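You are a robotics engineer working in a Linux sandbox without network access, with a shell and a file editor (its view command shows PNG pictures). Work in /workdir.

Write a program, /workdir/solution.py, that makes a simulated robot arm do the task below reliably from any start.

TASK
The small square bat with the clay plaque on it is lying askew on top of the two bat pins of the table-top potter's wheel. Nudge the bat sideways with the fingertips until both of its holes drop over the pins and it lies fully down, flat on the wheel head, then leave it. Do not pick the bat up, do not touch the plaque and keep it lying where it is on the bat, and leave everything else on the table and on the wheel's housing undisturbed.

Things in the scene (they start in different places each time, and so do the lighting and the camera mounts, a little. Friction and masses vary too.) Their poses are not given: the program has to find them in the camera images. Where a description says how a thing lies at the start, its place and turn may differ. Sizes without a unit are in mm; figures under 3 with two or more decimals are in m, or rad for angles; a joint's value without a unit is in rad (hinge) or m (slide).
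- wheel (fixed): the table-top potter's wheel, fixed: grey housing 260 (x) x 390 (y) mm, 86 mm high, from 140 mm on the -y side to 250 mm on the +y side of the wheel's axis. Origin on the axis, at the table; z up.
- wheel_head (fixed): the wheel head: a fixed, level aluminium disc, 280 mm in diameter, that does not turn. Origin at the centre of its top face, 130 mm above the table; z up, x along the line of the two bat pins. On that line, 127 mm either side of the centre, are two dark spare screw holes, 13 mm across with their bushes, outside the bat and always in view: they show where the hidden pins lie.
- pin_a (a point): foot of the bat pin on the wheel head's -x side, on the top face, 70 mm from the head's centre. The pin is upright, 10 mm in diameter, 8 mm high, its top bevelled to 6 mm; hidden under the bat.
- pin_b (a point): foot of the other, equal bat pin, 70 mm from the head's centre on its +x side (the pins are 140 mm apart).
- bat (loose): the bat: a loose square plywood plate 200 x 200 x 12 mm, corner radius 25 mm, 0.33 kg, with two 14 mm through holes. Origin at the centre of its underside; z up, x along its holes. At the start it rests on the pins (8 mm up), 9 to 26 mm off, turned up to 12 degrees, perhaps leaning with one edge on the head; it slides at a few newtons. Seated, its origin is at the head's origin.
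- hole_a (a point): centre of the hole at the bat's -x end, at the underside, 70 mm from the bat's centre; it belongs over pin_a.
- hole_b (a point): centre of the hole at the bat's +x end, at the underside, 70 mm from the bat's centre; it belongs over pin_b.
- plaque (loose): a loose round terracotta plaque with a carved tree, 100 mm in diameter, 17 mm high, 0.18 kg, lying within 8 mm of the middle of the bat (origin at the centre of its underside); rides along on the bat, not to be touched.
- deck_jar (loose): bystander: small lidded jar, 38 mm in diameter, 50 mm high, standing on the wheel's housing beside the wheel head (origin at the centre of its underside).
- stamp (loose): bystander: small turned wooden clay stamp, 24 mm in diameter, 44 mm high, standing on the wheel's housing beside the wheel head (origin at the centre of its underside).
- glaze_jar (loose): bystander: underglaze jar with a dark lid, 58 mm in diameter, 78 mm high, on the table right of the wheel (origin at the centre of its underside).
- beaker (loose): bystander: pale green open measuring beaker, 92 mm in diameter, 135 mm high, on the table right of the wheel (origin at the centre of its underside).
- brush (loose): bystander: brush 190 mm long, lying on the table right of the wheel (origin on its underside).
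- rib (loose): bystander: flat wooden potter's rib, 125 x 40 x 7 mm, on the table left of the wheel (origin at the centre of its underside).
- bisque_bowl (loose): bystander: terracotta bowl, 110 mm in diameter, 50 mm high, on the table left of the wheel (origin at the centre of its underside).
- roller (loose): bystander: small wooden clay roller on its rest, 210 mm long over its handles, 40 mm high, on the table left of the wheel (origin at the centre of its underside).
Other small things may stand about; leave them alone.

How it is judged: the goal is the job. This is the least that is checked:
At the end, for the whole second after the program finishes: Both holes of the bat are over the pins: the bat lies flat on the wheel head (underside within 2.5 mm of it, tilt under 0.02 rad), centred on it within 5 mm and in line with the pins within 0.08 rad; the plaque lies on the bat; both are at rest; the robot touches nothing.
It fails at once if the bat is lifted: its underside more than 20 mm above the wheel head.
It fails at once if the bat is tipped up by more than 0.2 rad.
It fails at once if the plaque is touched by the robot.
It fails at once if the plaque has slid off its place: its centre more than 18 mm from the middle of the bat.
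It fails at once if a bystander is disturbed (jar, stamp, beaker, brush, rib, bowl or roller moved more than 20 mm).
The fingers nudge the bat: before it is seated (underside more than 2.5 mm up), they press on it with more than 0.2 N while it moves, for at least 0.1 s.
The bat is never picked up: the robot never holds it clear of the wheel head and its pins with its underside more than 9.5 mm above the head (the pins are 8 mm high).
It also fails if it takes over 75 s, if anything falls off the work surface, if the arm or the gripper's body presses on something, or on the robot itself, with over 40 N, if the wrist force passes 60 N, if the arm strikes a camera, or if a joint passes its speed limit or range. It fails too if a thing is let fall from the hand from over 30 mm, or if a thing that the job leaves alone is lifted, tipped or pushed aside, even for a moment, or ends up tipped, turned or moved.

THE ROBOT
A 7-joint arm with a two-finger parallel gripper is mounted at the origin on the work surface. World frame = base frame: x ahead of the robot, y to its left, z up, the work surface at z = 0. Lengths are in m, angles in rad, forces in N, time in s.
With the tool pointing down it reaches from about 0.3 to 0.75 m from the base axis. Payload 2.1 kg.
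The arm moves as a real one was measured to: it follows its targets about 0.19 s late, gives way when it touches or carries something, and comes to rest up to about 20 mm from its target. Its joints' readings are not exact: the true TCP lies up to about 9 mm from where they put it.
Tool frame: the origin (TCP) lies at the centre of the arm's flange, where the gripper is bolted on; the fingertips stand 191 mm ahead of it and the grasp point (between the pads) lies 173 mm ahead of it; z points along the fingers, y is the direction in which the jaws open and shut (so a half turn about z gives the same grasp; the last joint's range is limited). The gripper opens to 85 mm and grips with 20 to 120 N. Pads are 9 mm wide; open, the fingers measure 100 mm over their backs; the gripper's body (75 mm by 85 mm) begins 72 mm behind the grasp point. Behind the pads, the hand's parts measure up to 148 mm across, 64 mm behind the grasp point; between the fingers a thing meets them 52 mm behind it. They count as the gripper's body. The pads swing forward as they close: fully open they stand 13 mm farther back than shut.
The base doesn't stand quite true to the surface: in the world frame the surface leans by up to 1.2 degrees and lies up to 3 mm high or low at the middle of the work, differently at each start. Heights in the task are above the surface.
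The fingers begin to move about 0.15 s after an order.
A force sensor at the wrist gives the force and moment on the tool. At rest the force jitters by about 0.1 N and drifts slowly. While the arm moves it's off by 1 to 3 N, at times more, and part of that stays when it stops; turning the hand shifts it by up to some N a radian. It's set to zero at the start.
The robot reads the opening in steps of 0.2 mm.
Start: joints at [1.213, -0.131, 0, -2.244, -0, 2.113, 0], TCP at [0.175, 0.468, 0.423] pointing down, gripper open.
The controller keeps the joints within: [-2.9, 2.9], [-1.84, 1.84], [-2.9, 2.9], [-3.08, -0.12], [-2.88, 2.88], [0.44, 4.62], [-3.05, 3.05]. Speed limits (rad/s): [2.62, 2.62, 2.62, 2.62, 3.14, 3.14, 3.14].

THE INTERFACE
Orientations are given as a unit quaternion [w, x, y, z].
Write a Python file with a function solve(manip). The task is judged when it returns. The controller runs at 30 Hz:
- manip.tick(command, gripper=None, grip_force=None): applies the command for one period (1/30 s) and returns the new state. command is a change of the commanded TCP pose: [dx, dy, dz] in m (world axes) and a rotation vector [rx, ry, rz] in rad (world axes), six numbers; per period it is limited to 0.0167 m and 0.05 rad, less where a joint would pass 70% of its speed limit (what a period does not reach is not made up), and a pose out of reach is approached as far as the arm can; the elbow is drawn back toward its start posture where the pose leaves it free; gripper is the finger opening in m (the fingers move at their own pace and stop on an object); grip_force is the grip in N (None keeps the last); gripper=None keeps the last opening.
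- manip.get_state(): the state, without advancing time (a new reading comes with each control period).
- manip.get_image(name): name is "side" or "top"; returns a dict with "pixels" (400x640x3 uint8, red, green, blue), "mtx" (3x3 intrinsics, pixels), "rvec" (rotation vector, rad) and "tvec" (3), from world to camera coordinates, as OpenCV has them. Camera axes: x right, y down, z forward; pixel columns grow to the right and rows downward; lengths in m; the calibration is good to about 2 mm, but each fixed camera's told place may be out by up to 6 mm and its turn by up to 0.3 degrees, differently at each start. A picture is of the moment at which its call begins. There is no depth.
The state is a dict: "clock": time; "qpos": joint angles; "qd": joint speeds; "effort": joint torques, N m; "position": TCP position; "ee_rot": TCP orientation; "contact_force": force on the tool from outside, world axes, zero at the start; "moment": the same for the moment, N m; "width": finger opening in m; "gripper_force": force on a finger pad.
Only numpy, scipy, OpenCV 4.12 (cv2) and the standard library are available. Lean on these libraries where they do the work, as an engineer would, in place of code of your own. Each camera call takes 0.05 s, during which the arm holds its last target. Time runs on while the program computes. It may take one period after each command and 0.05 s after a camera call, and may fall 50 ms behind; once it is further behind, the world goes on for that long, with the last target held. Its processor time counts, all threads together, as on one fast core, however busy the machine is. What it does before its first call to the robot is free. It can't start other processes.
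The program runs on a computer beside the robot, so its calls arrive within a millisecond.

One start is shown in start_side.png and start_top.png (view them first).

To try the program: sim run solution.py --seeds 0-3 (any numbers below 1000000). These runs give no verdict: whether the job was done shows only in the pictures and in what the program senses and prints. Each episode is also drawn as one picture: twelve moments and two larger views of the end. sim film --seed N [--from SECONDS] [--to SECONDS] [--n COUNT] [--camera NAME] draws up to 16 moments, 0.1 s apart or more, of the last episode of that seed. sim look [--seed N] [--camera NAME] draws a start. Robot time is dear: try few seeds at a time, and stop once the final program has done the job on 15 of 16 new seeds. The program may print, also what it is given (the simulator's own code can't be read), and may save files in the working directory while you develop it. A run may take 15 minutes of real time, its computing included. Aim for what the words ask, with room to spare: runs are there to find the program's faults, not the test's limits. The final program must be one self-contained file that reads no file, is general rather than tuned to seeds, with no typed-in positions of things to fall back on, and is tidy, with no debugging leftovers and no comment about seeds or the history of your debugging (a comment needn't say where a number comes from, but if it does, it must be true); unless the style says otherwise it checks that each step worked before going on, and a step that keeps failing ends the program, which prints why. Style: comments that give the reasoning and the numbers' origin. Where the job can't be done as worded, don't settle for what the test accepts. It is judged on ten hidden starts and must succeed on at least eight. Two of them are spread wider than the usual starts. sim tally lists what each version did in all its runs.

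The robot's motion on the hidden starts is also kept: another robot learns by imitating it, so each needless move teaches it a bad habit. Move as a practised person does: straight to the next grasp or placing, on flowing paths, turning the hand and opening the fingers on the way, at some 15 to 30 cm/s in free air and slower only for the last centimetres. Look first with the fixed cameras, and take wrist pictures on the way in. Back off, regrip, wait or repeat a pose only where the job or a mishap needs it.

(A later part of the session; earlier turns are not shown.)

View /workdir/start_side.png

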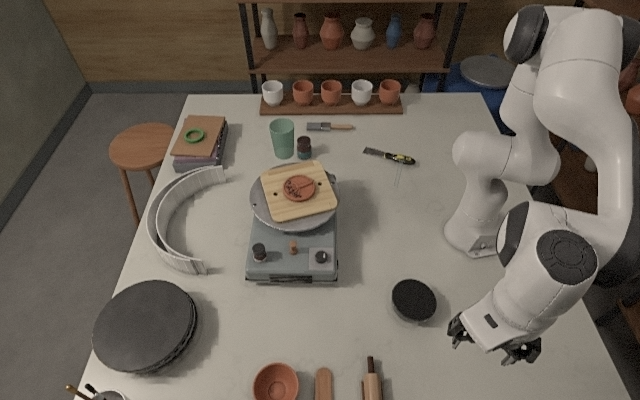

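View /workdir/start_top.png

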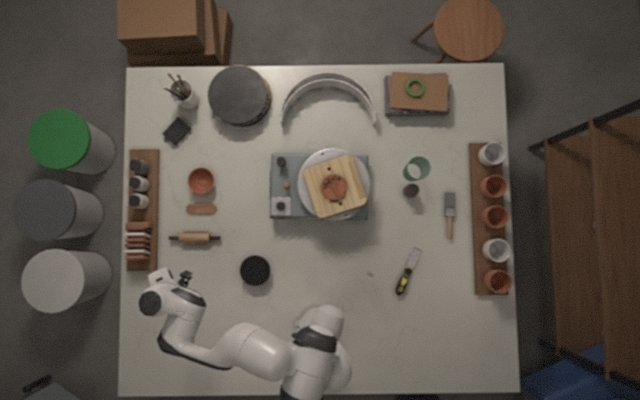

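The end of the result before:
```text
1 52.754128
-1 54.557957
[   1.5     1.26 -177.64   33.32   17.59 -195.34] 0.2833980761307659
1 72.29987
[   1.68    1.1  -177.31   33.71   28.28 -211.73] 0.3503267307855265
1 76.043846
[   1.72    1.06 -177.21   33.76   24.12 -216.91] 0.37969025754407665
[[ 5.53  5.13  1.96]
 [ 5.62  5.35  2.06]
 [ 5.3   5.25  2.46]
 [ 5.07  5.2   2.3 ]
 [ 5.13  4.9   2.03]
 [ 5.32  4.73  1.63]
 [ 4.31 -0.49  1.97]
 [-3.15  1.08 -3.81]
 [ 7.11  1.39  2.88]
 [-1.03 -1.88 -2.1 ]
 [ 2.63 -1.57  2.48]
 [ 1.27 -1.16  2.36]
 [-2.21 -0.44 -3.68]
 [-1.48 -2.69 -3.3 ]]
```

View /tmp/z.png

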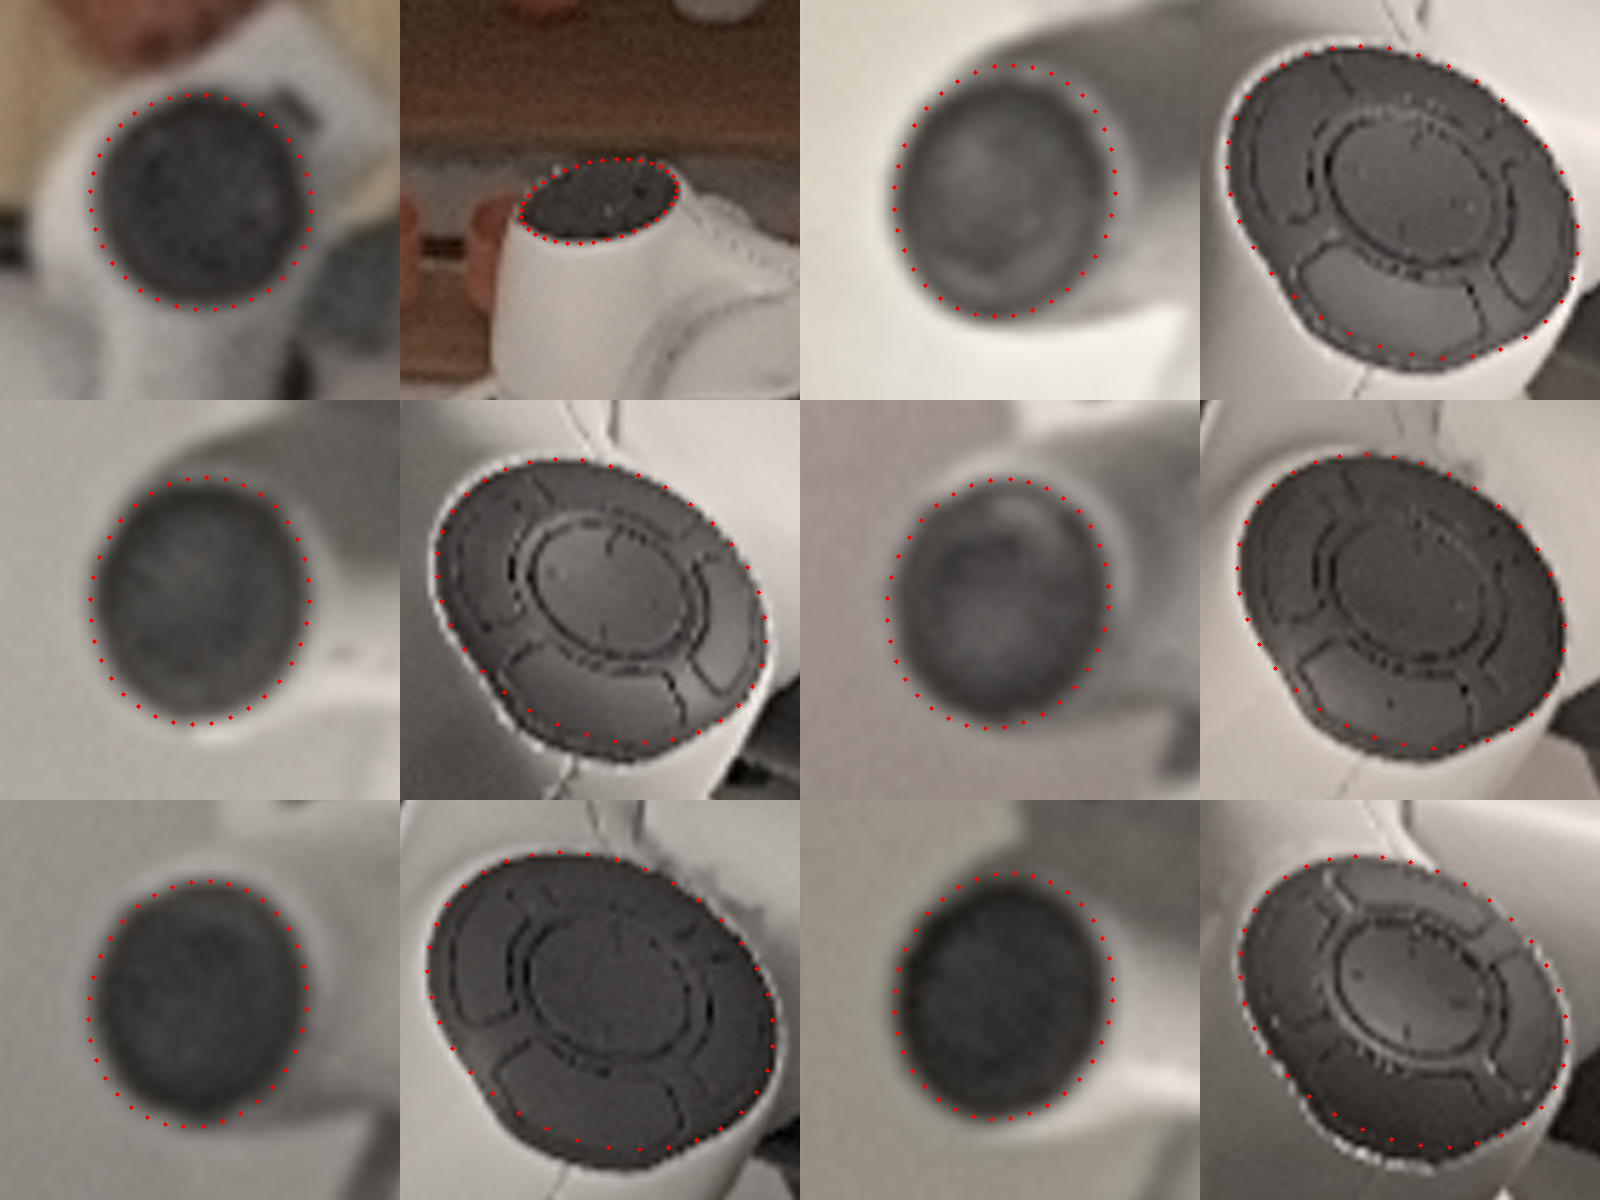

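```bash
cd /workdir; python3 - <<'E'
s=open('dev/capfit.py').read()
s=s.replace("(p[:3]+(p[3]+dr)*RING@turn(0,p[4],p[5]).T)@R.T","np.c_[p[0]+p[1]*np.cos(A),p[3]*np.sin(A),p[2]+p[4]*np.cos(A)+p[5]*np.cos(2*A)]@R.T")
s=s.replace("p=np.array([0.003,0,-.178,.031,0,.17])","p=np.array([0.002,.033,-.177,.033,.007,0])").replace("([1,-1] if it==0 else [1])","[1]")
open('dev/capfit.py','w').write(s)
E
python3 dev/capfit.py
cat > solution.py <<'E'
"""Seat a potter's bat on its two pins by nudging its edge with the open fingertips.

1. Both fixed cameras are fitted at once to the bat's outline and to the head's rim and screw
   holes. That gives the bat's pose on the head, free of the cameras' own placing errors.
2. The two fingertips are put where the friction that resists the wanted slide acts between
   them. Pushed like that, the bat follows the hand as if it were fixed to it.
3. The push is steered by the cameras. If one hole drops first, the same push goes on to swing
   the bat round that pin. Another nudge is made only if the bat is then seen not to be down.

Units are m, rad, N and s. A pose is (x, y, z, yaw, tilt_x, tilt_y) in the parent's frame. The
head's parent is the world; the bat and the hand are described in the head's frame.
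"""
import cv2
import numpy as np
from scipy.optimize import least_squares
from scipy.spatial.transform import Rotation

cv2.setNumThreads(1)

# Sizes from the task description.
HEAD_Z, HEAD_R, SCREW_X = 0.130, 0.140, 0.127
PIN_X, PIN_H = 0.070, 0.008
BAT_HALF, BAT_T, BAT_CORNER = 0.100, 0.012, 0.025
TIP = np.array([0, 0, 0.191 - 0.013])   # between the open fingertips, in the tool frame
SPAN = (0.085 + 0.100) / 2              # from the middle of one open finger to the other's
TIP_R = 0.005                           # half a 9 mm finger, rounded up

PUSH_Z = 0.005      # clear of the head, yet 7 mm below the top of an edge that lies on it
TRAVEL_Z = 0.070    # some 30 mm over the plaque on a bat that stands on the pins
STAND_OFF = 0.012   # gap to the bat while coming down: a few times the sighted hand's error
MAX_NUDGES = 6      # about 7 s each
LAST_START = 60.0   # a nudge begun later might not end within the 75 s

UP = np.array([0.0, 0, 1])
PINS = np.array([[-PIN_X, 0], [PIN_X, 0]])
SCREWS = np.array([[-SCREW_X, 0, 0], [SCREW_X, 0, 0]])
ANGLES = np.arange(72) * np.pi / 36
CIRCLE = np.c_[np.cos(ANGLES), np.sin(ANGLES), 0 * ANGLES]

# Points on the straight parts of the bat's four top edges (blur falsifies the corners).
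EDGE_ID = np.repeat(np.arange(4), 13)
EDGE_OUT = CIRCLE[::18][EDGE_ID]
EDGE_TOP = (BAT_HALF * EDGE_OUT + BAT_T * UP
            + np.tile(np.linspace(-0.066, 0.066, 13), 4)[:, None] * np.cross(UP, EDGE_OUT))
# The bat with its corners cut off, for what it hides.
BAT_HULL = np.array([[sx * x * BAT_HALF, sy * y * BAT_HALF, z] for x, y in ((1, 0.85), (0.85, 1))
                     for sx in (-1, 1) for sy in (-1, 1) for z in (0, BAT_T)])

# Rim of the dark cap on top of the wrist, in the tool frame with the last joint at zero.
CAP = np.c_[0.0017 + 0.033 * np.cos(ANGLES), 0.0337 * np.sin(ANGLES),
            -0.1773 + 0.007 * np.cos(ANGLES) + 0.0 * np.cos(2 * ANGLES)][::2]


class Failure(Exception):
    """The job cannot be carried on; the message says why."""


# ---------------------------------------------------------------- geometry

def unit(v):
    return v / np.maximum(np.linalg.norm(v, axis=-1, keepdims=True), 1e-12)


def left(v):
    """Plane vectors turned a quarter turn anticlockwise."""
    return v[..., ::-1] * [-1, 1]


def moment(arm, force):
    return np.sum(left(arm) * force, axis=-1)


def spin(v, angle):
    return v * np.cos(angle) + left(v) * np.sin(angle)


def turn(yaw, tilt_x=0.0, tilt_y=0.0):
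    """A turn about z, followed by a small tilt about the parent frame's x and y."""
    c, s = np.cos(yaw), np.sin(yaw)
    tilt = cv2.Rodrigues(np.array([tilt_x, tilt_y, 0.0]))[0]
    return tilt @ np.array([[c, -s, 0], [s, c, 0], [0, 0, 1]])


def place(pose, points):
    """A body's points in its parent's frame."""
    return points @ turn(*pose[3:]).T + pose[:3]


def holes(bat):
    """Where the bat's two holes are on the head, seen from above."""
    return spin(PINS, bat[3]) + bat[:2]


def hole_heights(bat):
    """Height of the bat's underside at its two holes."""
    return place(bat, np.c_[PINS, [0, 0]])[:, 2]


def nearest_edge(bat, points):
    """The nearest points of the bat's outline, seen from above, and its outward normals."""
    local = spin(points - bat[:2], -bat[3])
    core = np.clip(local, BAT_CORNER - BAT_HALF, BAT_HALF - BAT_CORNER)
    out = unit(local - core)
    return spin(core + BAT_CORNER * out, bat[3]) + bat[:2], spin(out, bat[3])


def fingertips(hand):
    """Both fingertips of a hand pose (x, y, z, yaw, lean), seen from above."""
    return hand[:2] + spin(np.array([[0, -SPAN / 2], [0, SPAN / 2]]), hand[3])


def tool_rotation(state):
    return Rotation.from_quat(state["ee_rot"], scalar_first=True)


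# ---------------------------------------------------------------- pictures

def sample(image, uv):
    uv = uv.astype(np.float32)
    return cv2.remap(image, uv[..., 0], uv[..., 1], cv2.INTER_CUBIC,
                     borderMode=cv2.BORDER_REPLICATE)


def peaks(rows):
    """Each row's maximum: its place from the middle, and its height (0 if at an end)."""
    k = np.clip(rows.argmax(1), 1, rows.shape[1] - 2)
    a, b, c = (rows[np.arange(len(rows)), k + d] for d in (-1, 0, 1))
    vertex = np.clip(0.5 * (a - c) / np.minimum(a - 2 * b + c, -1e-6), -1, 1)
    return k + vertex - (rows.shape[1] - 1) / 2, b * ((b >= a) & (b >= c))


def arm_rods(state):
    """Rods (end, end, radius) that generously enclose the forearm and the hand."""
    q = state["qpos"]
    # The elbow, from the lengths of this type of arm: 333 mm up, 316 mm on, 82.5 mm aside.
    elbow = 0.333 * UP + Rotation.from_euler("ZYZ", q[:3]).apply([0.0825, 0, 0.316])
    tool = tool_rotation(state).as_matrix()
    wrist = tool @ turn(-q[6])   # the link before the last joint

    def at(frame, *point):
        return state["position"] + frame @ point

    rods = [(at(tool, 0, 0, -0.17), at(tool, 0, 0, -0.02), 0.060),
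            (at(tool, 0, 0, 0), at(tool, 0, 0, 0.08), 0.048),
            (at(tool, 0, 0, -0.03), at(tool, 0.05, 0.05, -0.03), 0.045),
            (at(wrist, -0.088, 0, -0.107), at(wrist, -0.088, -0.08, -0.107), 0.068),
            (at(wrist, -0.088, -0.08, -0.107), elbow, 0.068),
            (at(wrist, -0.088, 0, -0.107), elbow, 0.068)]
    for s in (-1, 1):
        rods += [(at(tool, 0, s * 0.046, 0.172), at(tool, 0, s * 0.055, 0.13), 0.014),
                 (at(tool, 0, s * 0.055, 0.12), at(tool, 0, s * 0.04, 0.07), 0.028)]
    return rods


class Camera:
    """A fixed camera and its latest picture."""

    def __init__(self, manip, name):
        self.manip, self.name = manip, name
        shots = [manip.get_image(name) for _ in range(2)]   # averaged, against pixel noise
        self.R = cv2.Rodrigues(np.asarray(shots[0]["rvec"], float))[0]
        self.K = np.asarray(shots[0]["mtx"], float)
        self.told = -self.R.T @ np.ravel(shots[0]["tvec"])
        self.centre = self.told.copy()   # corrected by the survey
        self.load(np.mean([shot["pixels"] for shot in shots], axis=0))

    def load(self, pixels):
        self.rgb = pixels.astype(np.float32)
        self.grey = cv2.cvtColor(self.rgb, cv2.COLOR_RGB2GRAY)
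        # Wood is yellow; head, housing, table and robot are near grey, lit or shaded.
        self.yellow = cv2.transform(self.rgb, np.array([[0.5, 0.5, -1.0]]))

    def shoot(self):
        self.load(self.manip.get_image(self.name)["pixels"])

    def project(self, points):
        q = (points - self.centre) @ (self.K @ self.R).T
        return q[..., :2] / q[..., 2:]

    def frames(self, points, margin):
        uv = self.project(points)
        return np.all((uv > margin) & (uv < np.array(self.grey.shape[::-1]) - margin))

    def plan_view(self, image, middle, half, step):
        """An image laid out on the level plane through middle, and its cells' places."""
        ticks = np.arange(-round(half / step), round(half / step) + 1) * step
        x, y = np.meshgrid(ticks, ticks)
        cells = np.dstack([x, y, 0 * x]) + middle
        return sample(image, self.project(cells)), cells

    def cover(self, points):
        """Mask of the convex body with these corners."""
        mask = np.zeros_like(self.grey)
        return cv2.fillConvexPoly(mask, cv2.convexHull(np.int32(self.project(points).round())), 1)

    def behind(self, rods, points):
        """Which points are hidden by the rods, or within 2 pixels of colour blur of that."""
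        uv, hidden = self.project(points), np.zeros(len(points), bool)
        for a, b, radius in rods:
            balls = np.linspace(a, b, 10)
            size = radius * self.K[0, 0] / np.maximum((balls - self.centre) @ self.R[2], 0.05)
            hidden |= np.any(np.linalg.norm(uv[:, None] - self.project(balls), axis=2) < size + 2, 1)
        return hidden

    def find_edges(self, points, outward, reach, wood):
        """The strongest step within reach pixels of each point of a level outline.

        Looks for a fall in yellow if wood, else for any step in brightness. Returns the
        steps' pixels, the outline's normals in the picture, and the steps' slopes.
        """
        uv = self.project(points)
        along = unit(self.project(points + 1e-3 * np.cross(UP, outward)) - uv)
        normal = left(along)
        ticks = np.arange(-reach - 2, reach + 2.01, 0.5)
        line = uv[:, None] + ticks[:, None] * normal[:, None]
        image = self.yellow if wood else self.grey
        profile = sum(sample(image, line + d * along[:, None]) for d in (-1, 0, 1)) / 3
        slope = np.gradient(profile, 0.5, axis=1)
        slope = cv2.GaussianBlur(slope, (9, 1), 2.0 if wood else 1.0)[:, 4:-4]
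        offset, strength = peaks(-slope if wood else abs(slope))
        return uv + 0.5 * offset[:, None] * normal, normal, strength

    def dark_spots(self, middle, half, step):
        """Plan view of how much each place looks like a small dark hole.

        That is the lesser curvature of log brightness, which is near zero on lines and edges.
        """
        view, cells = self.plan_view(self.grey, middle, half, step)
        view = cv2.GaussianBlur(np.log(np.maximum(view, 5)), (0, 0), 0.003 / step)
        xx, xy, yy = (cv2.Sobel(view, -1, i, 2 - i) / 4 * (0.005 / step) ** 2 for i in (2, 1, 0))
        return (xx + yy) / 2 - np.hypot((xx - yy) / 2, xy), cells

    def find_spot(self, near, reach):
        """Pixel and score of the best dark hole within reach of a world point."""
        score, cells = self.dark_spots(near, reach + 0.008, 0.0005)
        distance = np.linalg.norm(cells - near, axis=2)
        k = np.unravel_index(np.where(distance < reach, score, -1).argmax(), score.shape)
        return self.project(cells[k]), score[k] * (distance[k] < reach - 0.0007)

    def find_disc(self, rim):
        """Pixel shift that lays a rim of world points on a dark disc, and the contrast there."""
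        uv = self.project(rim)
        normal = left(unit(np.roll(uv, 1, 0) - np.roll(uv, -1, 0)))
        normal *= np.sign(np.sum(normal * (uv - uv.mean(0))))
        shift = np.zeros(2)
        for reach in (12, 1):
            ticks = np.linspace(-reach, reach, 25)
            shifts = shift + np.dstack(np.meshgrid(ticks, ticks)).reshape(-1, 1, 2)
            contrast = np.mean(sample(self.grey, uv + shifts + normal)
                               - sample(self.grey, uv + shifts - normal), axis=1)
            shift = shifts[contrast.argmax(), 0]
        return shift, contrast.max()


# ---------------------------------------------------------------- the scene

def find_bat(top):
    """Rough world pose of the bat: the yellow 200 mm square with a red middle."""
    step = 0.004
    middle = np.array([0.5, 0, HEAD_Z + PIN_H + BAT_T])   # the view spans the arm's reach
    yellow, cells = top.plan_view(top.yellow, middle, 0.48, step)
    rgb = top.plan_view(top.rgb, middle, 0.48, step)[0]
    red = cv2.blur(rgb[..., 0] - rgb[..., 1], (15, 15))
    bat, least = None, 0.04
    for level in range(8, 60, 3):   # the lighting decides at which level the outline lies
        mask = (yellow > level).astype(np.uint8)
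        for blob in cv2.findContours(mask, cv2.RETR_LIST, cv2.CHAIN_APPROX_SIMPLE)[0]:
            centre, size, angle = cv2.minAreaRect(blob)
            sides = np.r_[size, np.sqrt(cv2.contourArea(blob))] * step
            misfit = abs(sides - 2 * BAT_HALF).sum()
            u, v = np.round(centre).astype(int)
            if misfit < least and red[v, u] > 1.2 * red[v, u - round(0.076 / step)]:
                bat, least = np.r_[cells[v, u] - BAT_T * UP, np.radians(angle), 0, 0], misfit
    if bat is None:
        raise Failure("the bat is not to be seen in the top picture")
    # Of the square's two axes, x is the one with the holes.
    dark = [top.find_spot(place(bat, PIN_X * d + BAT_T * UP), 0.008)[1] for d in CIRCLE[::18]]
    if dark[1] + dark[3] > dark[0] + dark[2]:
        bat[3] += np.pi / 2
    return bat


def find_head(cams, bat):
    """Rough world pose of the head, by a vote of its rim and screw holes in both pictures.

    The search goes 44 mm and 0.4 rad from the bat's world pose, well past the stated offsets.
    """
    step, half = 0.002, 0.19
    middle, c, n = bat[:3] - PIN_H * UP, round(half / step), round(0.044 / step)

    def window(image, offset):
        j, i = c + np.round(offset[:2] / step).astype(int)
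        return image[i - n:i + n + 1, j - n:j + n + 1]

    rim, spots = 0, 0
    for cam in cams:
        view, cells = cam.plan_view(cam.grey, middle, half, step)
        free = sample(cam.cover(place(bat, BAT_HULL)), cam.project(cells)) < 0.5
        spots += np.clip(cam.dark_spots(middle, half, step)[0], 0, 0.3) * free
        view = cv2.GaussianBlur(np.log(np.maximum(view, 5)), (0, 0), 1.0)
        free = cv2.erode(free.astype(np.uint8), np.ones((5, 5)))
        slope = np.dstack(np.gradient(view)[::-1]) * free[..., None]
        for out in CIRCLE[:, :2]:
            g = window(slope, HEAD_R * out)
            # Capped, so that a faint whole rim outvotes a few strong edges.
            rim += np.clip((abs(g @ out) - abs(g @ left(out))) / 0.03, 0, 1) / len(CIRCLE)
    spots = cv2.dilate(spots, np.ones((3, 3)))
    yaws = bat[3] + np.arange(-0.4, 0.4, 0.01)
    votes = np.array([rim + 0.6 * sum(window(spots, s) for s in SCREWS @ turn(yaw).T)
                      for yaw in yaws])
    k, i, j = np.unravel_index(votes.argmax(), votes.shape)
    return np.r_[cells[c + i - n, c + j - n], yaws[k], 0, 0]


def fit(misfits, start, prior, spread):
    """Least squares on misfits (in standard deviations, outliers softened) and a prior."""
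    def residual(x):
        r = misfits(x)
        return np.r_[r / (1 + (r / 2) ** 2) ** 0.25, (x - prior) / spread]

    # The start is close and the problem all but linear, so a few steps are enough.
    return start + least_squares(lambda d: residual(start + d), np.zeros(len(start)), max_nfev=5).x


class Scene:
    """The head's pose in the world and the bat's on the head, as the cameras see them."""

    def __init__(self, manip):
        self.top, self.side = self.cams = Camera(manip, "top"), Camera(manip, "side")
        # Until the head is found its frame is the world's, and only the bat is fitted.
        self.head, self.bat = np.zeros(6), find_bat(self.top)
        # A side face is darker than the top, so where one shows, the yellow seems to end part
        # of the way down it. That share of the thickness is fitted for each edge.
        self.depth = np.full(4, 0.7)
        self.slope = {}
        for reach in (7, 3):
            self.survey(reach, with_head=False)
        bat, self.head = self.bat, find_head(self.cams, self.bat)
        back = turn(-self.head[3])
        self.bat = np.r_[back @ (bat[:3] - self.head[:3]), bat[3] - self.head[3],
                         back[:2, :2] @ bat[4:]]
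        self.survey(3, with_head=True)
        if not self.survey(3, with_head=True):
            raise Failure("the head's screw holes are not to be seen, so the pins can't be placed")

    def bat_points(self, points):
        return place(self.head, place(self.bat, points))

    def head_points(self, points):
        return place(self.head, points)

    def see_outline(self, cam, reach):
        """Find the bat's outline in a picture.

        Returns a function giving the model's present points, then what find_edges gives.
        """
        outward = EDGE_OUT @ turn(self.head[3] + self.bat[3]).T
        shows = np.sum(outward * (cam.centre - self.bat_points(EDGE_TOP)), axis=1) > 0

        def model():
            return self.bat_points(EDGE_TOP - np.outer(shows * self.depth[EDGE_ID] * BAT_T, UP))

        return model, *cam.find_edges(model(), outward, reach, wood=True)

    @staticmethod
    def misfits(sights):
        """Weighted pixel distances of (camera, model, pixels, normals, weights) sightings."""
        return np.concatenate([np.sum((cam.project(model()) - uv) * normal, axis=1) * weight
                               for cam, model, uv, normal, weight in sights])

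    def survey(self, reach, with_head):
        """Fit head, bat and camera places to the first pictures; True if both screws show."""
        sights, screws = [], set()
        for cam in self.cams:
            model, uv, normal, slope = self.see_outline(cam, reach)
            self.slope[cam] = np.median(slope)
            sights.append((cam, model, uv, normal, (slope > 0.5 * self.slope[cam]) / 0.4))
            if not with_head:
                continue
            cover = cam.cover(self.bat_points(BAT_HULL))
            rim = self.head_points(HEAD_R * CIRCLE)
            uv, normal, slope = cam.find_edges(rim, CIRCLE @ turn(self.head[3]).T, 1.5, wood=False)
            free = sample(cv2.dilate(cover, np.ones((5, 5))), uv[None])[0] < 0.5
            sights.append((cam, lambda: self.head_points(HEAD_R * CIRCLE), uv, normal,
                           1.0 * (free & (slope > 2.5))))
            for k, screw in enumerate(SCREWS):
                uv, score = cam.find_spot(self.head_points(screw), 0.006)
                if score > 0.08 and sample(cover, uv[None, None])[0, 0] < 0.1:
                    screws.add(k)
                    # From the side, a glint on the bush shifts the dark spot up the picture.
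                    error = np.array([0.2, 0.2 if cam is self.top else 0.8])
                    sights.append((cam, lambda screw=screw: self.head_points(screw), uv,
                                   np.eye(2), 1 / error))

        def misfits(x):
            self.head, self.bat, top, side, self.depth = np.split(x, [6, 12, 15, 18])
            self.top.centre, self.side.centre = self.top.told + top, self.side.told + side
            return self.misfits(sights)

        # Spreads follow the stated errors of table and cameras; 9 leaves a value free. A shift
        # of a camera also stands in for its slight turn. On its pins the bat can only rock.
        if with_head:
            prior = [0, 0, HEAD_Z, 0, 0, 0, 0, 0, PIN_H, 0, 0, 0]
            spread = [9, 9, 0.003, 9, 0.01, 0.01, 9, 9, 0.0005, 9, 0.08, 0.004]
        else:
            prior = [0] * 6 + [0, 0, HEAD_Z + PIN_H, 0, 0, 0]
            spread = [1e-5] * 6 + [9, 9, 0.003, 9, 0.06, 0.06]
        start = np.r_[self.head, self.bat, self.top.centre - self.top.told,
                      self.side.centre - self.side.told, self.depth]
        misfits(fit(misfits, start, np.r_[prior, [0] * 6, [0.7] * 4],
                    np.r_[spread, 0.005, 0.005, 0.003, [0.004] * 3, [0.15] * 4]))
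        return len(screws) == 2

    def track(self, state):
        """Refit the bat to new pictures, around the arm; False if too little of it shows."""
        for cam in self.cams:
            cam.shoot()
        before, rods = self.bat, arm_rods(state)
        free = {cam: ~cam.behind(rods, self.bat_points(EDGE_TOP)) for cam in self.cams}
        for reach in (5, 2.5):   # rocking over moves an edge by 16 mm, some 3 pixels
            sights = []
            for cam in self.cams:
                model, uv, normal, slope = self.see_outline(cam, reach)
                good = free[cam] & (slope > 0.4 * self.slope[cam])
                sights.append((cam, model, uv, normal, good / 0.4))
            if sum(np.count_nonzero(sight[-1]) for sight in sights) < 15:
                self.bat = before
                return False
            # Away from its hole, a pin holds the bat up; that fixes the depth in a single view.
            away = np.linalg.norm(holes(self.bat) - PINS, axis=1) > 0.007
            give = np.where(away, 0.0007, 0.01)

            def misfits(bat):
                self.bat = bat
                return np.r_[self.misfits(sights), (hole_heights(bat) - PIN_H) / give]

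            self.bat = fit(misfits, self.bat, before, np.array([0.005] * 3 + [0.05, 0.1, 0.05]))
        return True

    def caught(self):
        """For each hole, whether it has dropped over its pin.

        A hole drops within 4 mm of its pin (7 mm in radius, less the 3 mm of the pin's top).
        """
        off = np.linalg.norm(holes(self.bat) - PINS, axis=1)
        return (off < 0.005) & (hole_heights(self.bat) < PIN_H / 2 + 0.001)

    def seated(self):
        """With one hole still on its pin, the middle would be 4.7 mm up and the tilt 0.047."""
        return self.caught().all() and self.bat[2] < 0.003 and np.hypot(*self.bat[4:]) < 0.025


# ---------------------------------------------------------------- where and how to push

GRIP_MU = 0.6       # a cautious figure for a pad on plywood
GOOD_LEVER = 0.035  # about a pin; swinging the bat round it then takes 3 to 6 N


def placings(bat):
    """Pairs of places, all round the bat, where both open fingertips touch its edge."""
    angles = np.arange(720) * np.pi / 360
    edge, out = nearest_edge(bat, bat[:2] + HEAD_R * np.c_[np.cos(angles), np.sin(angles)])
    ring = edge + TIP_R * out
    first, ahead = ring[::6], ring[(np.arange(0, 720, 6)[:, None] + np.arange(180)) % 720]
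    match = abs(np.linalg.norm(ahead - first[:, None], axis=2) - SPAN).argmin(1)
    return np.stack([first, ahead[np.arange(len(first)), match]], axis=1)


def levers(bat, tips, hole):
    """For each placing, the better fingertip's lever for squaring the bat about a hole."""
    edge, out = nearest_edge(bat, tips)
    arm = edge - holes(bat)[hole]
    pressing = np.sign(bat[3]) * moment(arm, out)
    return np.max(pressing + 0.4 * GRIP_MU * abs(moment(arm, left(out))), axis=-1)


def margins(bat, tips, pivots, shifts, swings):
    """How firmly each placing (rows) can carry the bat through each move (columns).

    A move shifts a pivot point and swings the bat about it. Friction at the bat's supports
    (the pins, and the edge it leans on) sets the force and moment needed. The margin is the
    sine of the angle by which that lies inside what the fingertips can give without slipping
    or pulling; it is negative outside.
    """
    leaning = abs(bat[1]) / (BAT_HALF + abs(bat[1]))
    supports = np.r_[PINS, [bat[:2] + [0, np.sign(bat[1]) * BAT_HALF]]]
    loads = np.r_[(1 - leaning) * (1 + bat[0] / PINS[:, 0]) / 2, leaning]
    slides = shifts[:, None] + swings[:, None, None] * left(supports - pivots[:, None])
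    drag = loads[:, None] * unit(slides)
    need = unit(np.c_[drag.sum(1), moment(supports - bat[:2], drag).sum(1) / BAT_HALF])

    edge, out = nearest_edge(bat, tips)
    pushes = np.concatenate([s * GRIP_MU * left(out) - out for s in (-1, 1)], axis=1)
    rays = np.dstack([pushes, moment(np.tile(edge, (1, 2, 1)) - bat[:2], pushes) / BAT_HALF])
    i, j = np.nonzero(1 - np.eye(4))
    faces = unit(np.cross(rays[:, i], rays[:, j]))
    bounding = (faces @ rays.transpose(0, 2, 1)).min(2) > -1e-6
    return np.where(bounding[..., None], faces @ need.T, 1).min(1)


def best_moves(bat, tips, caught):
    """The best move for each placing: its merit (above 0 is sound), pivot, shift and swing."""
    yaw, count = bat[3], len(tips)
    if caught.any():
        hole = hole_heights(bat).argmin()
        merit = np.minimum(levers(bat, tips, hole) / 0.3 - 0.08, 0.25)
        return (merit, np.tile(holes(bat)[hole], (count, 1)), np.zeros((count, 2)),
                np.full(count, -yaw))
    # Bring either hole to its pin, leaving none, some or all of the turn for afterwards.
    extra = np.copysign([0.015, 0.03, 0.06], yaw)
    rest = np.tile(np.r_[np.linspace(0, yaw, 9), yaw + extra, -extra], 2)
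    hole = np.repeat([0, 1], len(rest) // 2)
    pivots, swings = holes(bat)[hole], rest - yaw
    shifts = PINS[hole] - pivots
    margin = margins(bat, tips, pivots, shifts, swings)
    lever = np.stack([levers(bat, tips, k) for k in (0, 1)], axis=1)[:, hole]
    # Up to 0.012 rad left over is under 2 mm at the other hole, which then drops as well.
    needs_another = (abs(rest) > 0.012) & ((lever < GOOD_LEVER) | (rest * yaw < 0))
    merit = np.minimum(margin, 0.12) + 0.15 * margin - 0.15 * needs_another - 0.4 * abs(rest)
    k = merit.argmax(1)
    return merit.max(1), pivots[k], shifts[k], swings[k]


def choose_contact(scene, arm):
    """The hand pose at which the next nudge meets the bat, and the way out from there."""
    bat = scene.bat
    tips = placings(bat)
    middles = tips.mean(1)
    merit = best_moves(bat, tips, scene.caught())[0]
    merit = (np.roll(merit, 1) + merit + np.roll(merit, -1)) / 3   # allow for a slight miss
    merit -= 3 * np.maximum(np.linalg.norm(tips, axis=2).max(1) - HEAD_R, 0)   # bystanders
    merit -= 0.05 * np.linalg.norm(middles - arm.pose[:2], axis=1)   # of equals, the nearer
    k = merit.argmax()
    normals = nearest_edge(bat, tips[k])[1]
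    out = unit(normals.sum(0))
    out /= out @ normals[0]   # a unit of it takes both fingertips a unit off their edges

    point = np.r_[middles[k], PUSH_Z]
    world = scene.head_points(point)
    bearing = np.arctan2(world[1], world[0]) - scene.head[3]
    across = left(tips[k, 1] - tips[k, 0])
    yaw = np.arctan2(across[1], across[0])
    # Of the two equal grasps take the one nearer the hand's yaw, if the last joint allows it.
    yaw += np.pi * round((arm.pose[3] - yaw) / np.pi)
    last_joint = (bearing - yaw + np.pi) % (2 * np.pi) - np.pi
    if abs(last_joint) > 2.3:
        yaw += np.copysign(np.pi, last_joint)
    # Near either end of the arm's reach, lean the hand about the line of its fingertips, which
    # keeps them level and draws the wrist (0.285 m above them) back into easy range.
    reach = np.hypot(*world[:2])
    facing = np.cos(bearing - yaw)
    lean = (np.clip(reach, 0.35, 0.72) - reach) / 0.285 * facing / max(facing ** 2, 0.5)
    lean = np.clip(lean, -0.35, 0.35)
    point[:2] += 0.012 * abs(lean) * out   # leaning fingers meet the edge above their tips
    return np.r_[point, yaw, lean], np.r_[out, 0, 0, 0]


# ---------------------------------------------------------------- the arm

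class Arm:
    """Holds the point between the fingertips to a wanted pose (x, y, z, yaw, lean) on the head."""

    # Joint friction leaves the arm some 6 mm short of its target, which the integral removes.
    # About 0.1 s of its lag is pure delay, so gains much higher than these make it swing.
    LAG, GAIN, INTEGRAL = 0.19, 0.5, 2.5

    def __init__(self, manip, scene):
        self.manip, self.scene = manip, scene
        self.state = manip.get_state()
        self.target = self.state["position"].copy(), tool_rotation(self.state)
        self.offset = np.zeros(3)    # true place of the hand less the joints' account of it
        self.sighted = np.zeros(3)   # the latest measure of that; offset eases over to it
        self.wound = np.zeros(6)
        self.pose = np.r_[self.tip(), 0, 0]
        self.pose[3] = self.yaw()
        self.clock = self.state["clock"]

    def tip(self):
        world = self.state["position"] + self.offset + tool_rotation(self.state).apply(TIP)
        return (world - self.scene.head[:3]) @ turn(*self.scene.head[3:])

    def yaw(self):
        x_axis = tool_rotation(self.state).apply([1, 0, 0])
        yaw = np.arctan2(x_axis[1], x_axis[0]) - self.scene.head[3]
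        return yaw + 2 * np.pi * round((self.pose[3] - yaw) / (2 * np.pi))

    def measured(self):
        return np.r_[self.tip(), self.yaw(), self.pose[4]]

    def force(self):
        return np.array(self.state["contact_force"])

    def elapsed(self):
        """Time since the last step began."""
        return max(self.manip.get_state()["clock"] - self.clock, 0.0)

    def in_world(self, pose):
        """The fingertips' place and the tool's rotation, as the joints should report them."""
        return (self.scene.head_points(pose[:3]) - self.offset,
                Rotation.from_euler("xyz", [np.pi, pose[4], pose[3] + self.scene.head[3]]))

    def step(self, pose, ahead):
        """One period of following: pose is wanted now, and ahead one lag from now."""
        dt = min(self.elapsed(), 0.15)
        state = self.manip.get_state()
        self.pose, self.clock = pose, state["clock"]
        self.offset += (self.sighted - self.offset) * min(dt / 0.15, 1)
        tip, rotation = self.in_world(pose)
        tool = tool_rotation(state)
        error = np.r_[tip - state["position"] - tool.apply(TIP), (rotation * tool.inv()).as_rotvec()]
        bound = np.repeat([0.004, 0.02], 3)   # so that a fast move doesn't wind it up
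        self.wound = np.clip(self.wound + self.INTEGRAL * dt * np.clip(error, -bound, bound),
                             -6 * bound, 6 * bound)
        fix = self.GAIN * error + self.wound
        tip, rotation = self.in_world(ahead)
        rotation = Rotation.from_rotvec(fix[3:]) * rotation
        shift = tip + fix[:3] - rotation.apply(TIP) - self.target[0]
        twist = (rotation * self.target[1].inv()).as_rotvec()
        # Stay within a period's limits, or the controller's target would part from this one.
        share = 1 / max(1, np.linalg.norm(shift) / 0.016, np.linalg.norm(twist) / 0.048)
        self.target = (self.target[0] + share * shift,
                       Rotation.from_rotvec(share * twist) * self.target[1])
        self.state = self.manip.tick(share * np.r_[shift, twist])

    def follow(self, path):
        """Run along a path, yielding the time after each period."""
        start = self.manip.get_state()["clock"]
        while (t := self.manip.get_state()["clock"] - start) < path.duration:
            self.step(path(t), path(t + self.LAG))
            yield t
        self.pose = path(path.duration)

    def cap(self):
        """Rim of the wrist's cap in the world, by the joints' account."""
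        wrist = tool_rotation(self.state).as_matrix() @ turn(-self.state["qpos"][6])
        return self.state["position"] + CAP @ wrist.T

    def sight(self):
        """Measure the hand's offset from one picture of the cap per camera, a period apart.

        The pale fingertips hardly show, but the dark cap, on the same axis, does. Yields after
        each picture, so that the arm can keep moving, and returns whether the cap was found.
        """
        rows, shifts, contrasts = [], [], []
        for cam in self.scene.cams:
            rim = self.cap()
            cam.shoot()
            shift, contrast = cam.find_disc(rim)
            middle = rim.mean(0)
            rows.append((cam.project(middle + 0.005 * np.eye(3)) - cam.project(middle)).T / 0.005)
            shifts.append(shift)
            contrasts.append(contrast)
            yield
        offset, misfit = np.linalg.lstsq(np.vstack(rows), np.concatenate(shifts))[:2]
        found = min(contrasts) > 12 and misfit[0] < 4 and np.linalg.norm(offset) < 0.022
        if found:
            self.sighted = offset
        return found


class Path:
    """Eased moves through poses; each begins before the last has ended, rounding the corner."""

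    def __init__(self, start, legs):
        """legs: (pose, mean speed, overlap in s with the leg before)."""
        self.start, self.legs, self.duration = start, [], Arm.LAG
        for pose, speed, overlap in legs:
            change = pose - start
            span = max(np.linalg.norm(change[:3]) / speed, abs(change[3:]).max() / 0.8, 0.45)
            begin = self.duration - overlap
            self.legs.append((begin, span, change))
            start, self.duration = pose, begin + span

    def __call__(self, t):
        pose = self.start.copy()
        for begin, span, change in self.legs:
            u = np.clip((t - begin) / span, 0, 1)
            pose += u * u * (3 - 2 * u) * change
        return pose


# ---------------------------------------------------------------- the job

def raised(pose, z):
    return np.r_[pose[:2], z, pose[3:]]


def approach(arm, scene, contact, out):
    """Fly over, come down beside the bat and close in; False if it lands on something high."""
    beside = contact + STAND_OFF * out
    # A mean of 0.2 m/s peaks at 0.3 m/s.
    path = Path(arm.pose, [(raised(beside, TRAVEL_Z), 0.2, 0), (beside, 0.065, 0.35)])
    descent = path.legs[1][0]
    sighting, rest = None, None
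    for t in arm.follow(path):
        if sighting is None and not arm.sighted.any():
            # Sight the hand as late as possible: just before it comes down, or before the cap
            # leaves a picture.
            cap = arm.cap() + scene.head_points(path(t + 0.4)[:3]) - scene.head_points(arm.pose[:3])
            near = np.linalg.norm(arm.pose[:2]) < 0.25
            if t > descent - 0.25 or near and not all(cam.frames(cap, 14) for cam in scene.cams):
                sighting = arm.sight()
        if sighting is not None:
            next(sighting, None)
        height = arm.tip()[2]
        if height > 0.04:
            rest = arm.force()
        elif rest is not None and (arm.force() - rest)[2] > 5:
            if height > BAT_T:
                return False
            # That was the head itself: the surest measure of the height there is.
            arm.sighted[2] -= height
            arm.offset[2] -= height
            arm.pose = raised(arm.pose, 0.002)
            break
    return True


def push(arm, scene, contact):
    """Close in on the bat and steer it onto the pins; returns why the push ended."""
    rest, velocity = arm.force(), np.zeros(5)
    goal, speed, touching = contact, 0.03, False
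    began = arm.clock
    while arm.clock - began < 7:   # twice what the longest push takes
        for _ in range(4):
            dt = min(arm.elapsed(), 0.15)
            way = goal - arm.pose
            length = max(np.linalg.norm(way[:3]), abs(way[3]) * SPAN / 2)
            wanted = way * min(speed / max(length, 1e-6), 6)
            pose = arm.pose + velocity * dt
            velocity += 0.4 * (wanted - velocity)
            arm.step(pose, pose + arm.LAG * velocity)
            if np.linalg.norm(arm.force() - rest) > 10:   # sliding takes 1 to 3 N
                return "blocked"
        hand = arm.measured()
        if not scene.track(arm.state):
            return "the bat is hidden"
        caught = scene.caught()
        if caught.all():
            return "both holes dropped"
        tips = fingertips(hand)
        edge, normals = nearest_edge(scene.bat, tips)
        gaps = np.sum((tips - edge) * normals, axis=1) - TIP_R
        if gaps.min() < -0.012:
            return "passed over"
        merit, pivot, shift, swing = (a[0] for a in best_moves(scene.bat, tips[None], caught))
        if merit < (-0.03 if caught.any() else -0.45):
            return "the bat can't be steered from here"
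        # The hand makes the move that the bat has to make, plus what is left of the way in.
        goal = np.r_[pivot + shift + spin(hand[:2] - pivot, swing), contact[2], hand[3] + swing,
                     contact[4]]
        remaining = np.linalg.norm(fingertips(goal) - tips, axis=1).max()
        # Slow enough at the end that the bat moves 2 mm, its play on the pins, between looks.
        speed = np.clip(1.5 * remaining, 0.008, 0.025)
        touching = touching or gaps.min() < 0.003
        if not touching:
            goal, speed = contact, 0.03
    return "too slow"


def withdraw(arm, out):
    """Ease off the edge first, lest the pads drag it up, then rise clear."""
    arm.pose = arm.measured()
    arm.wound[:] = 0
    beside = arm.pose + STAND_OFF * out
    path = Path(arm.pose, [(beside, 0.04, 0), (raised(beside, TRAVEL_Z), 0.11, 0.15)])
    for _ in arm.follow(path):
        pass


def seat_bat(manip):
    scene = Scene(manip)
    arm = Arm(manip, scene)
    height = PUSH_Z
    for count in range(1, MAX_NUDGES + 1):
        contact, out = choose_contact(scene, arm)
        contact[2] = height
        if approach(arm, scene, contact, out):
            outcome = push(arm, scene, contact)
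        else:
            outcome = "landed on the bat"
        withdraw(arm, out)
        if not scene.track(arm.state):
            raise Failure("the bat is no longer to be seen")
        off = np.linalg.norm(holes(scene.bat) - PINS, axis=1)
        print(f"nudge {count}: {outcome}; holes {1000 * off[0]:.1f} and {1000 * off[1]:.1f} mm "
              f"from their pins, bat {1000 * scene.bat[2]:.1f} mm up, "
              f"tilt {np.hypot(*scene.bat[4:]):.3f} rad")
        if scene.seated():
            return
        if arm.clock > LAST_START:
            break
    raise Failure(f"the bat is still not down after {count} nudges")


def solve(manip):
    try:
        seat_bat(manip)
        print("the bat is seated")
    except Failure as failure:
        print(f"stopped: {failure}")
E
cat > dev/v3.py <<'E'
import sys,pickle,time;sys.path.insert(0,'.')
from solution import *
np.set_printoptions(precision=1,suppress=True,linewidth=200)
class M:
    def __init__(s,d):s.d=d;s.k=0
    def get_image(s,n):s.k+=1;return s.d[n][s.k%2]
    def get_state(s):return s.d['state']
for i in range(8):
    m=M(pickle.load(open(f'data/s{i}.pkl','rb')));t=time.time();sc=Scene(m);t1=time.time();a=Arm(m,sc);c=choose_contact(sc,a);t2=time.time();b=sc.bat.copy();sc.track(a.state)
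    print(i,'t %.2f %.3f %.3f'%(t1-t,t2-t1,time.time()-t2),sc.head*1e3,b*1e3,(sc.bat-b)*1e3,c[0]*1e3,c[1][:2])
E
python3 dev/v3.py
```

```text
1 69.85747
[   1.75   33.13 -177.29   33.78    7.69    0.69] 0.360234817544328
1 76.32539
[   1.83   33.23 -177.21   33.76    7.91    0.84] 0.365069990851466
1 76.42885
[   1.84   33.27 -177.17   33.75    7.95    0.87] 0.3797235261003781
[[ 5.43  4.15  2.31]
 [ 5.4   4.22  2.26]
 [ 4.93  4.22  2.83]
 [ 4.83  4.14  2.53]
 [ 4.95  3.85  2.28]
 [ 5.16  3.72  1.77]
 [ 5.42 -0.8   1.93]
 [-2.05  0.75 -3.8 ]
 [ 8.19  0.96  2.81]
 [-0.04 -2.18 -2.26]
 [ 3.8  -1.79  2.31]
 [ 2.45 -1.53  2.44]
 [-1.1  -0.72 -3.59]
 [-0.42 -2.97 -3.31]]
0 t 0.70 0.007 0.083 [ 529.4 -119.7  130.  1130.7    9.1    2.9] [  14.2   16.1    8.1 -199.5  -56.9   -1.1] [-0.  -0.  -0.  -0.3  1.3  2.1] [ 93.7  85.4   5.  890.   -0. ] [1.2 0.8]
1 t 0.78 0.005 0.059 [ 506.4  -41.9  128.6 2849.6   -1.1    9.6] [-13.6  17.3   8.   13.8 -64.3  -1.1] [-0.  -0.  -0.  -0.4  0.5 -1.1] [ -84.3   91.3    5.  -853.6   -0. ] [-1.  1.]
2 t 0.47 0.005 0.048 [ 531.5 -101.9  130.7 3277.9    8.    -4.5] [  11.     5.6    8.1 -138.6  -68.5   -1. ] [-0.   0.  -0.   0.3  0.   4.4] [   87.9    75.5     5.  -2289.6     0. ] [1.1 0.9]
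3 t 0.50 0.007 0.057 [ 533.7  -44.8  130.7 1082.7   -5.4  -12.2] [-16.5  14.    8.1   2.2 -70.3  -0.5] [-0.  -0.   0.  -0.1 -1.2 -1.1] [ -90.7   84.6    5.  -733.9    0. ] [-1.  1.]
4 t 0.56 0.006 0.059 [662.9 -51.4 126.2 863.4  -0.1   4.5] [-16.7  -2.    8.3   0.4  81.   -1.8] [-0.  -0.   0.1  0.3 -0.  -0.5] [-121.7  -11.8    5.     0.4    0. ] [-1. -0.]
5 t 0.57 0.007 0.064 [554.5 151.5 130.9 195.5   7.4   1.2] [  -9.4  -17.6    7.9 -110.7   73.2    0.6] [ 0.  -0.  -0.   0.4 -0.1 -5.2] [ -80.5  -98.1    5.  1082.2    0. ] [-1.1 -0.9]
6 t 0.59 0.006 0.069 [ 480.6  -84.8  129.6 2010.1   -3.     7.6] [-15.5  14.5   8.2 144.3 -66.6  -1.2] [ 0.1 -0.1  0.1 -0.9  0.6 -2.3] [ -93.9   81.3    5.  -785.2   -0. ] [-1.1  0.8]
7 t 0.53 0.005 0.060 [ 532.6   66.6  131.1 1831.3    8.1   -6.2] [ 15.7  -1.2   8.4 -91.6 -66.8  -1.8] [ 0.   0.   0.  -0.6  2.4 -0.4] [122.3  11.5   5.  -91.6   0. ] [ 1.  -0.1]
```

```bash
cd /workdir; python3 - <<'E'
s=open('solution.py').read()
s=s.replace("""CAP = np.c_[0.0017 + 0.033 * np.cos(ANGLES), 0.0337 * np.sin(ANGLES),
            -0.1773 + 0.007 * np.cos(ANGLES) + 0.0 * np.cos(2 * ANGLES)][::2]""","""CAP = np.c_[0.0018 + 0.0333 * np.cos(ANGLES), 0.0337 * np.sin(ANGLES),
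            -0.1772 + 0.0079 * np.cos(ANGLES) + 0.0009 * np.cos(2 * ANGLES)][::2]""")
open('solution.py','w').write(s)
E
cat > dev/harness.py <<'E'

# ======== development harness (appended to a copy of the solution) ========
import pickle,hashlib,time
_solve=solve;G={};TR=[]
class Rec:
    def __init__(s,m):s.m=m;s.L=[];s.I=[]
    def tick(s,c,*a,**k):
        st=s.m.tick(c,*a,**k);A=G['arm'];s.L.append(dict(st,c=np.array(c),pose=A.pose.copy(),off=A.offset.copy(),tag=G.get('tag')));return st
    def get_state(s):return s.m.get_state()
    def get_image(s,n):
        st=s.m.get_state();i=s.m.get_image(n);s.I.append((n,st,i));return i
_ai=Arm.__init__
def ai(s,m,sc):_ai(s,m,sc);G['arm']=s;G['scene']=sc;G['bat0']=sc.bat.copy()
Arm.__init__=ai
_tr=Scene.track
def tr(s,st):
    t=time.process_time();r=_tr(s,st);TR.append((st['clock'],s.bat.copy(),G['arm'].measured(),G['arm'].force(),r,G.get('tag'),time.process_time()-t,len(G['rec'].I)));return r
Scene.track=tr
def tagged(f):
    def g(*a):
        G['tag']=f.__name__;return f(*a)
    return g
approach,push,withdraw=map(tagged,(approach,push,withdraw))
def solve(m):
    np.set_printoptions(precision=1,suppress=True,linewidth=200)
    r=G['rec']=Rec(m);_solve(r);arm,sc=G['arm'],G['scene'];touch=None
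    print('head',sc.head*1e3,'bat0',G['bat0']*1e3,'sighted',arm.sighted*1e3,'t %.1f'%m.get_state()['clock'])
    if TOUCH and sc.seated():
        G['tag']='touch';n=CIRCLE[::18][np.argmax(CIRCLE[::18]@arm.pose[:3])];yaw=np.arctan2(n[1],n[0]);yaw+=np.pi*round((arm.pose[3]-yaw)/np.pi)
        p=np.r_[.119*n[:2],.012,yaw,0]
        for _ in arm.follow(Path(arm.pose,[(raised(p,.06),.1,0),(p,.05,0)])):pass
        f=arm.force()
        for _ in arm.follow(Path(arm.pose,[(raised(p,-.012),.008,0)])):
            if (arm.force()-f)[2]>2.5:break
        z=arm.tip()[2];arm.pose=arm.measured();p=raised(p,z+.005)
        for _ in arm.follow(Path(arm.pose,[(p,.01,0),(p,1,0)])):pass
        f=arm.force()
        for _ in arm.follow(Path(arm.pose,[(p-np.r_[n*.03,0,0],.012,0)])):
            if np.linalg.norm(arm.force()-f)>4:break
        d=arm.tip()@n;sc.track(arm.state);touch=(z,d);print('touch z %.1f, gap %.1f, bat %.1f'%(z*1e3,(d-.1-sc.bat[:3]@n)*1e3,sc.bat[:3]@n*1e3),'n world',(turn(sc.head[3])@n))
        withdraw(arm,np.r_[n,0,0])
    name='data/r_%d_%d.pkl'%(round(sc.head[0]*100),round(sc.head[1]*100));print(name)
    pickle.dump(dict(L=r.L,I=r.I,TR=TR,head=sc.head,bat0=G['bat0'],sighted=arm.sighted,touch=touch),open(name,'wb'))
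E
cat > dev/run.sh <<'E'
#!/bin/bash
cd /workdir; (cat solution.py; echo "TOUCH=${2:-0}"; cat dev/harness.py) > dev/t.py; sim run dev/t.py --seeds $1
E
chmod +x dev/run.sh
cat > dev/armtest.py <<'E'
import sys,pickle;sys.path[:0]=['.','dev']
from solution import *
import armsim
np.set_printoptions(precision=1,suppress=True,linewidth=200)
class S: 
    head=np.array([.53,-.1,.13,.3,0,0])
    def head_points(s,p):return place(s.head,p)
for c in ([-.12,0,.005,0,0],[.12,.05,.005,.8,0]):
    m=armsim.Sim();a=Arm(m,S());b=np.array(c);p=Path(a.pose,[(raised(b,TRAVEL_Z),.2,0),(b,.065,.35),(b-[.012,0,0,0,0],.03,0)])
    for i,t in enumerate(a.follow(p)):
        if i%5==0:print('%.2f'%t,p(t)*1e3,(a.measured()-p(t))*1e3)
E
python3 dev/armtest.py
```

```text
0.00 [-171.1  647.8  114.6  913.     0. ] [0. 0. 0. 0. 0.]
0.17 [-171.1  647.8  114.6  913.     0. ] [0. 0. 0. 0. 0.]
0.33 [-170.8  644.2  114.3  907.9    0. ] [0.3 3.1 0.2 3.5 0. ]
0.50 [-169.8  631.3  113.4  889.8    0. ] [ 2.6  5.9 -0.8  3.7  0. ]
0.67 [-168.1  610.3  112.   860.1    0. ] [ 3.5  2.8 -1.3 -3.2  0. ]
0.83 [-165.9  582.   110.1  820.2    0. ] [ 2.3  0.   0.4 -5.4  0. ]
1.00 [-163.2  547.6  107.7  771.7    0. ] [ 2.3 -1.8  1.3 -3.8  0. ]
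1.17 [-160.1  508.   105.   715.9    0. ] [ 2.6 -5.1  0.2 -9.8  0. ]
1.33 [-156.6  464.4  102.   654.5    0. ] [  3.1  -7.4  -0.5 -21.2   0. ]
1.50 [-152.9  417.7   98.7  588.7    0. ] [  3.6  -8.   -0.5 -27.7   0. ]
1.67 [-149.1  369.1   95.4  520.1    0. ] [  2.6  -9.7  -0.5 -21.5   0. ]
1.83 [-145.2  319.5   92.   450.2    0. ] [  0.8 -11.5  -0.1 -17.5   0. ]
2.00 [-141.3  270.    88.6  380.5    0. ] [ -0.2 -11.2   0.2 -16.3   0. ]
2.17 [-137.5  221.6   85.3  312.3    0. ] [ -5.8  -8.9  -1.6 -13.7   0. ]
2.33 [-133.8  175.4   82.1  247.2    0. ] [ -8.4  -4.7   0.7 -11.6   0. ]
2.50 [-130.4  132.4   79.1  186.6    0. ] [ -6.   -3.3   3.2 -12.3   0. ]
2.67 [-127.4   93.7   76.4  132.1    0. ] [ -4.   -3.5   1.5 -12.4   0. ]
2.83 [-124.8   60.3   74.2   85.     0. ] [-2.5 -5.2 -0.9 -9.   0. ]
3.00 [-122.6   33.2   72.3   46.9    0. ] [-2.  -7.5 -1.1 -5.   0. ]
3.17 [-121.1   13.6   70.    19.1    0. ] [-0.9 -6.1 -0.5 -5.4  0. ]
3.33 [-120.2    2.3   61.     3.3    0. ] [-0.  -5.1  0.8 -4.9  0. ]
3.50 [-120.     0.    46.8    0.     0. ] [ 1.3 -7.7  2.2 -7.1  0. ]
3.67 [-120.     0.    30.7    0.     0. ] [ 1.4 -6.4  0.  -5.7  0. ]
3.83 [-120.     0.    16.2    0.     0. ] [-0.1 -3.8 -2.7 -2.7  0. ]
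4.00 [-120.     0.     6.7    0.     0. ] [-0.8 -3.3 -2.6 -1.1  0. ]
4.17 [-120.8    0.     5.     0.     0. ] [-0.1 -3.6 -2.5 -0.8  0. ]
4.33 [-126.5    0.     5.     0.     0. ] [ 4.1 -2.5 -3.8 -0.7  0. ]
4.50 [-131.6    0.     5.     0.     0. ] [ 3.6 -2.3 -5.4 -1.   0. ]
0.00 [-171.1  647.8  114.6  913.     0. ] [0. 0. 0. 0. 0.]
0.17 [-171.1  647.8  114.6  913.     0. ] [0. 0. 0. 0. 0.]
0.33 [-169.5  644.6  114.3  912.4    0. ] [-0.7  2.5  0.2 -1.7  0. ]
0.50 [-164.   633.3  113.5  910.2    0. ] [  0.9   5.8   0.1 -14.1   0. ]
0.67 [-154.9  614.6  112.1  906.7    0. ] [  3.4   2.8  -1.  -13.3   0. ]
0.83 [-142.7  589.6  110.2  902.     0. ] [ 4.2 -1.6 -0.1 -7.2  0. ]
1.00 [-127.8  559.   108.   896.2    0. ] [ 3.8 -2.9  1.  -5.5  0. ]
1.17 [-110.7  523.9  105.3  889.6    0. ] [ 3.7 -5.4  0.4 -4.9  0. ]
1.33 [-91.8 485.  102.4 882.2   0. ] [ 4.1 -8.4 -0.3 -4.   0. ]
1.50 [-71.5 443.3  99.3 874.3   0. ] [ 3.9 -9.2 -0.1 -3.2  0. ]
1.67 [-50.3 399.7  96.1 866.1   0. ] [ 1.5 -9.   1.1 -2.3  0. ]
1.83 [-28.5 355.   92.7 857.7   0. ] [-4.  -8.6  1.7 -1.2  0. ]
2.00 [ -6.7 310.3  89.4 849.2   0. ] [-5.5 -8.8  1.7  0.7  0. ]
2.17 [ 14.7 266.3  86.1 840.9   0. ] [ -3.1 -10.    1.6   3.    0. ]
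2.33 [ 35.3 224.   83.  832.9   0. ] [-1.4 -6.5  0.3  0.8  0. ]
2.50 [ 54.6 184.3  80.  825.4   0. ] [ 1.  -6.1 -0.8  0.8  0. ]
2.67 [ 72.3 148.   77.3 818.5   0. ] [ 2.8 -7.8 -1.2 -0.3  0. ]
2.83 [ 87.8 116.1  74.9 812.5   0. ] [ 2.  -8.5 -0.8 -2.3  0. ]
3.00 [100.8  89.4  72.9 807.5   0. ] [ 2.6 -7.4 -0.5 -1.6  0. ]
3.17 [110.8  69.   71.4 803.6   0. ] [ 3.5 -5.7 -1.8 -1.1  0. ]
3.33 [117.3  55.5  65.9 801.    0. ] [ 3.4 -5.  -1.7 -1.2  0. ]
3.50 [120.   50.1  53.6 800.    0. ] [ 0.9 -2.8 -0.5 -0.5  0. ]
3.67 [120.  50.  38. 800.   0.] [ 4.8 -1.9  0.7  1.1  0. ]
3.83 [120.   50.   22.3 800.    0. ] [ 5.9 -1.  -2.3  1.1  0. ]
4.00 [120.   50.   10.1 800.    0. ] [ 2.6 -1.4 -4.6  0.6  0. ]
4.17 [120.  50.   5. 800.   0.] [ 1.7 -2.1 -3.5 -0.8  0. ]
4.33 [116.5  50.    5.  800.    0. ] [ 5.4 -2.3 -4.2 -1.9  0. ]
4.50 [110.2  50.    5.  800.    0. ] [ 6.9 -0.8 -4.7 -4.8  0. ]
```

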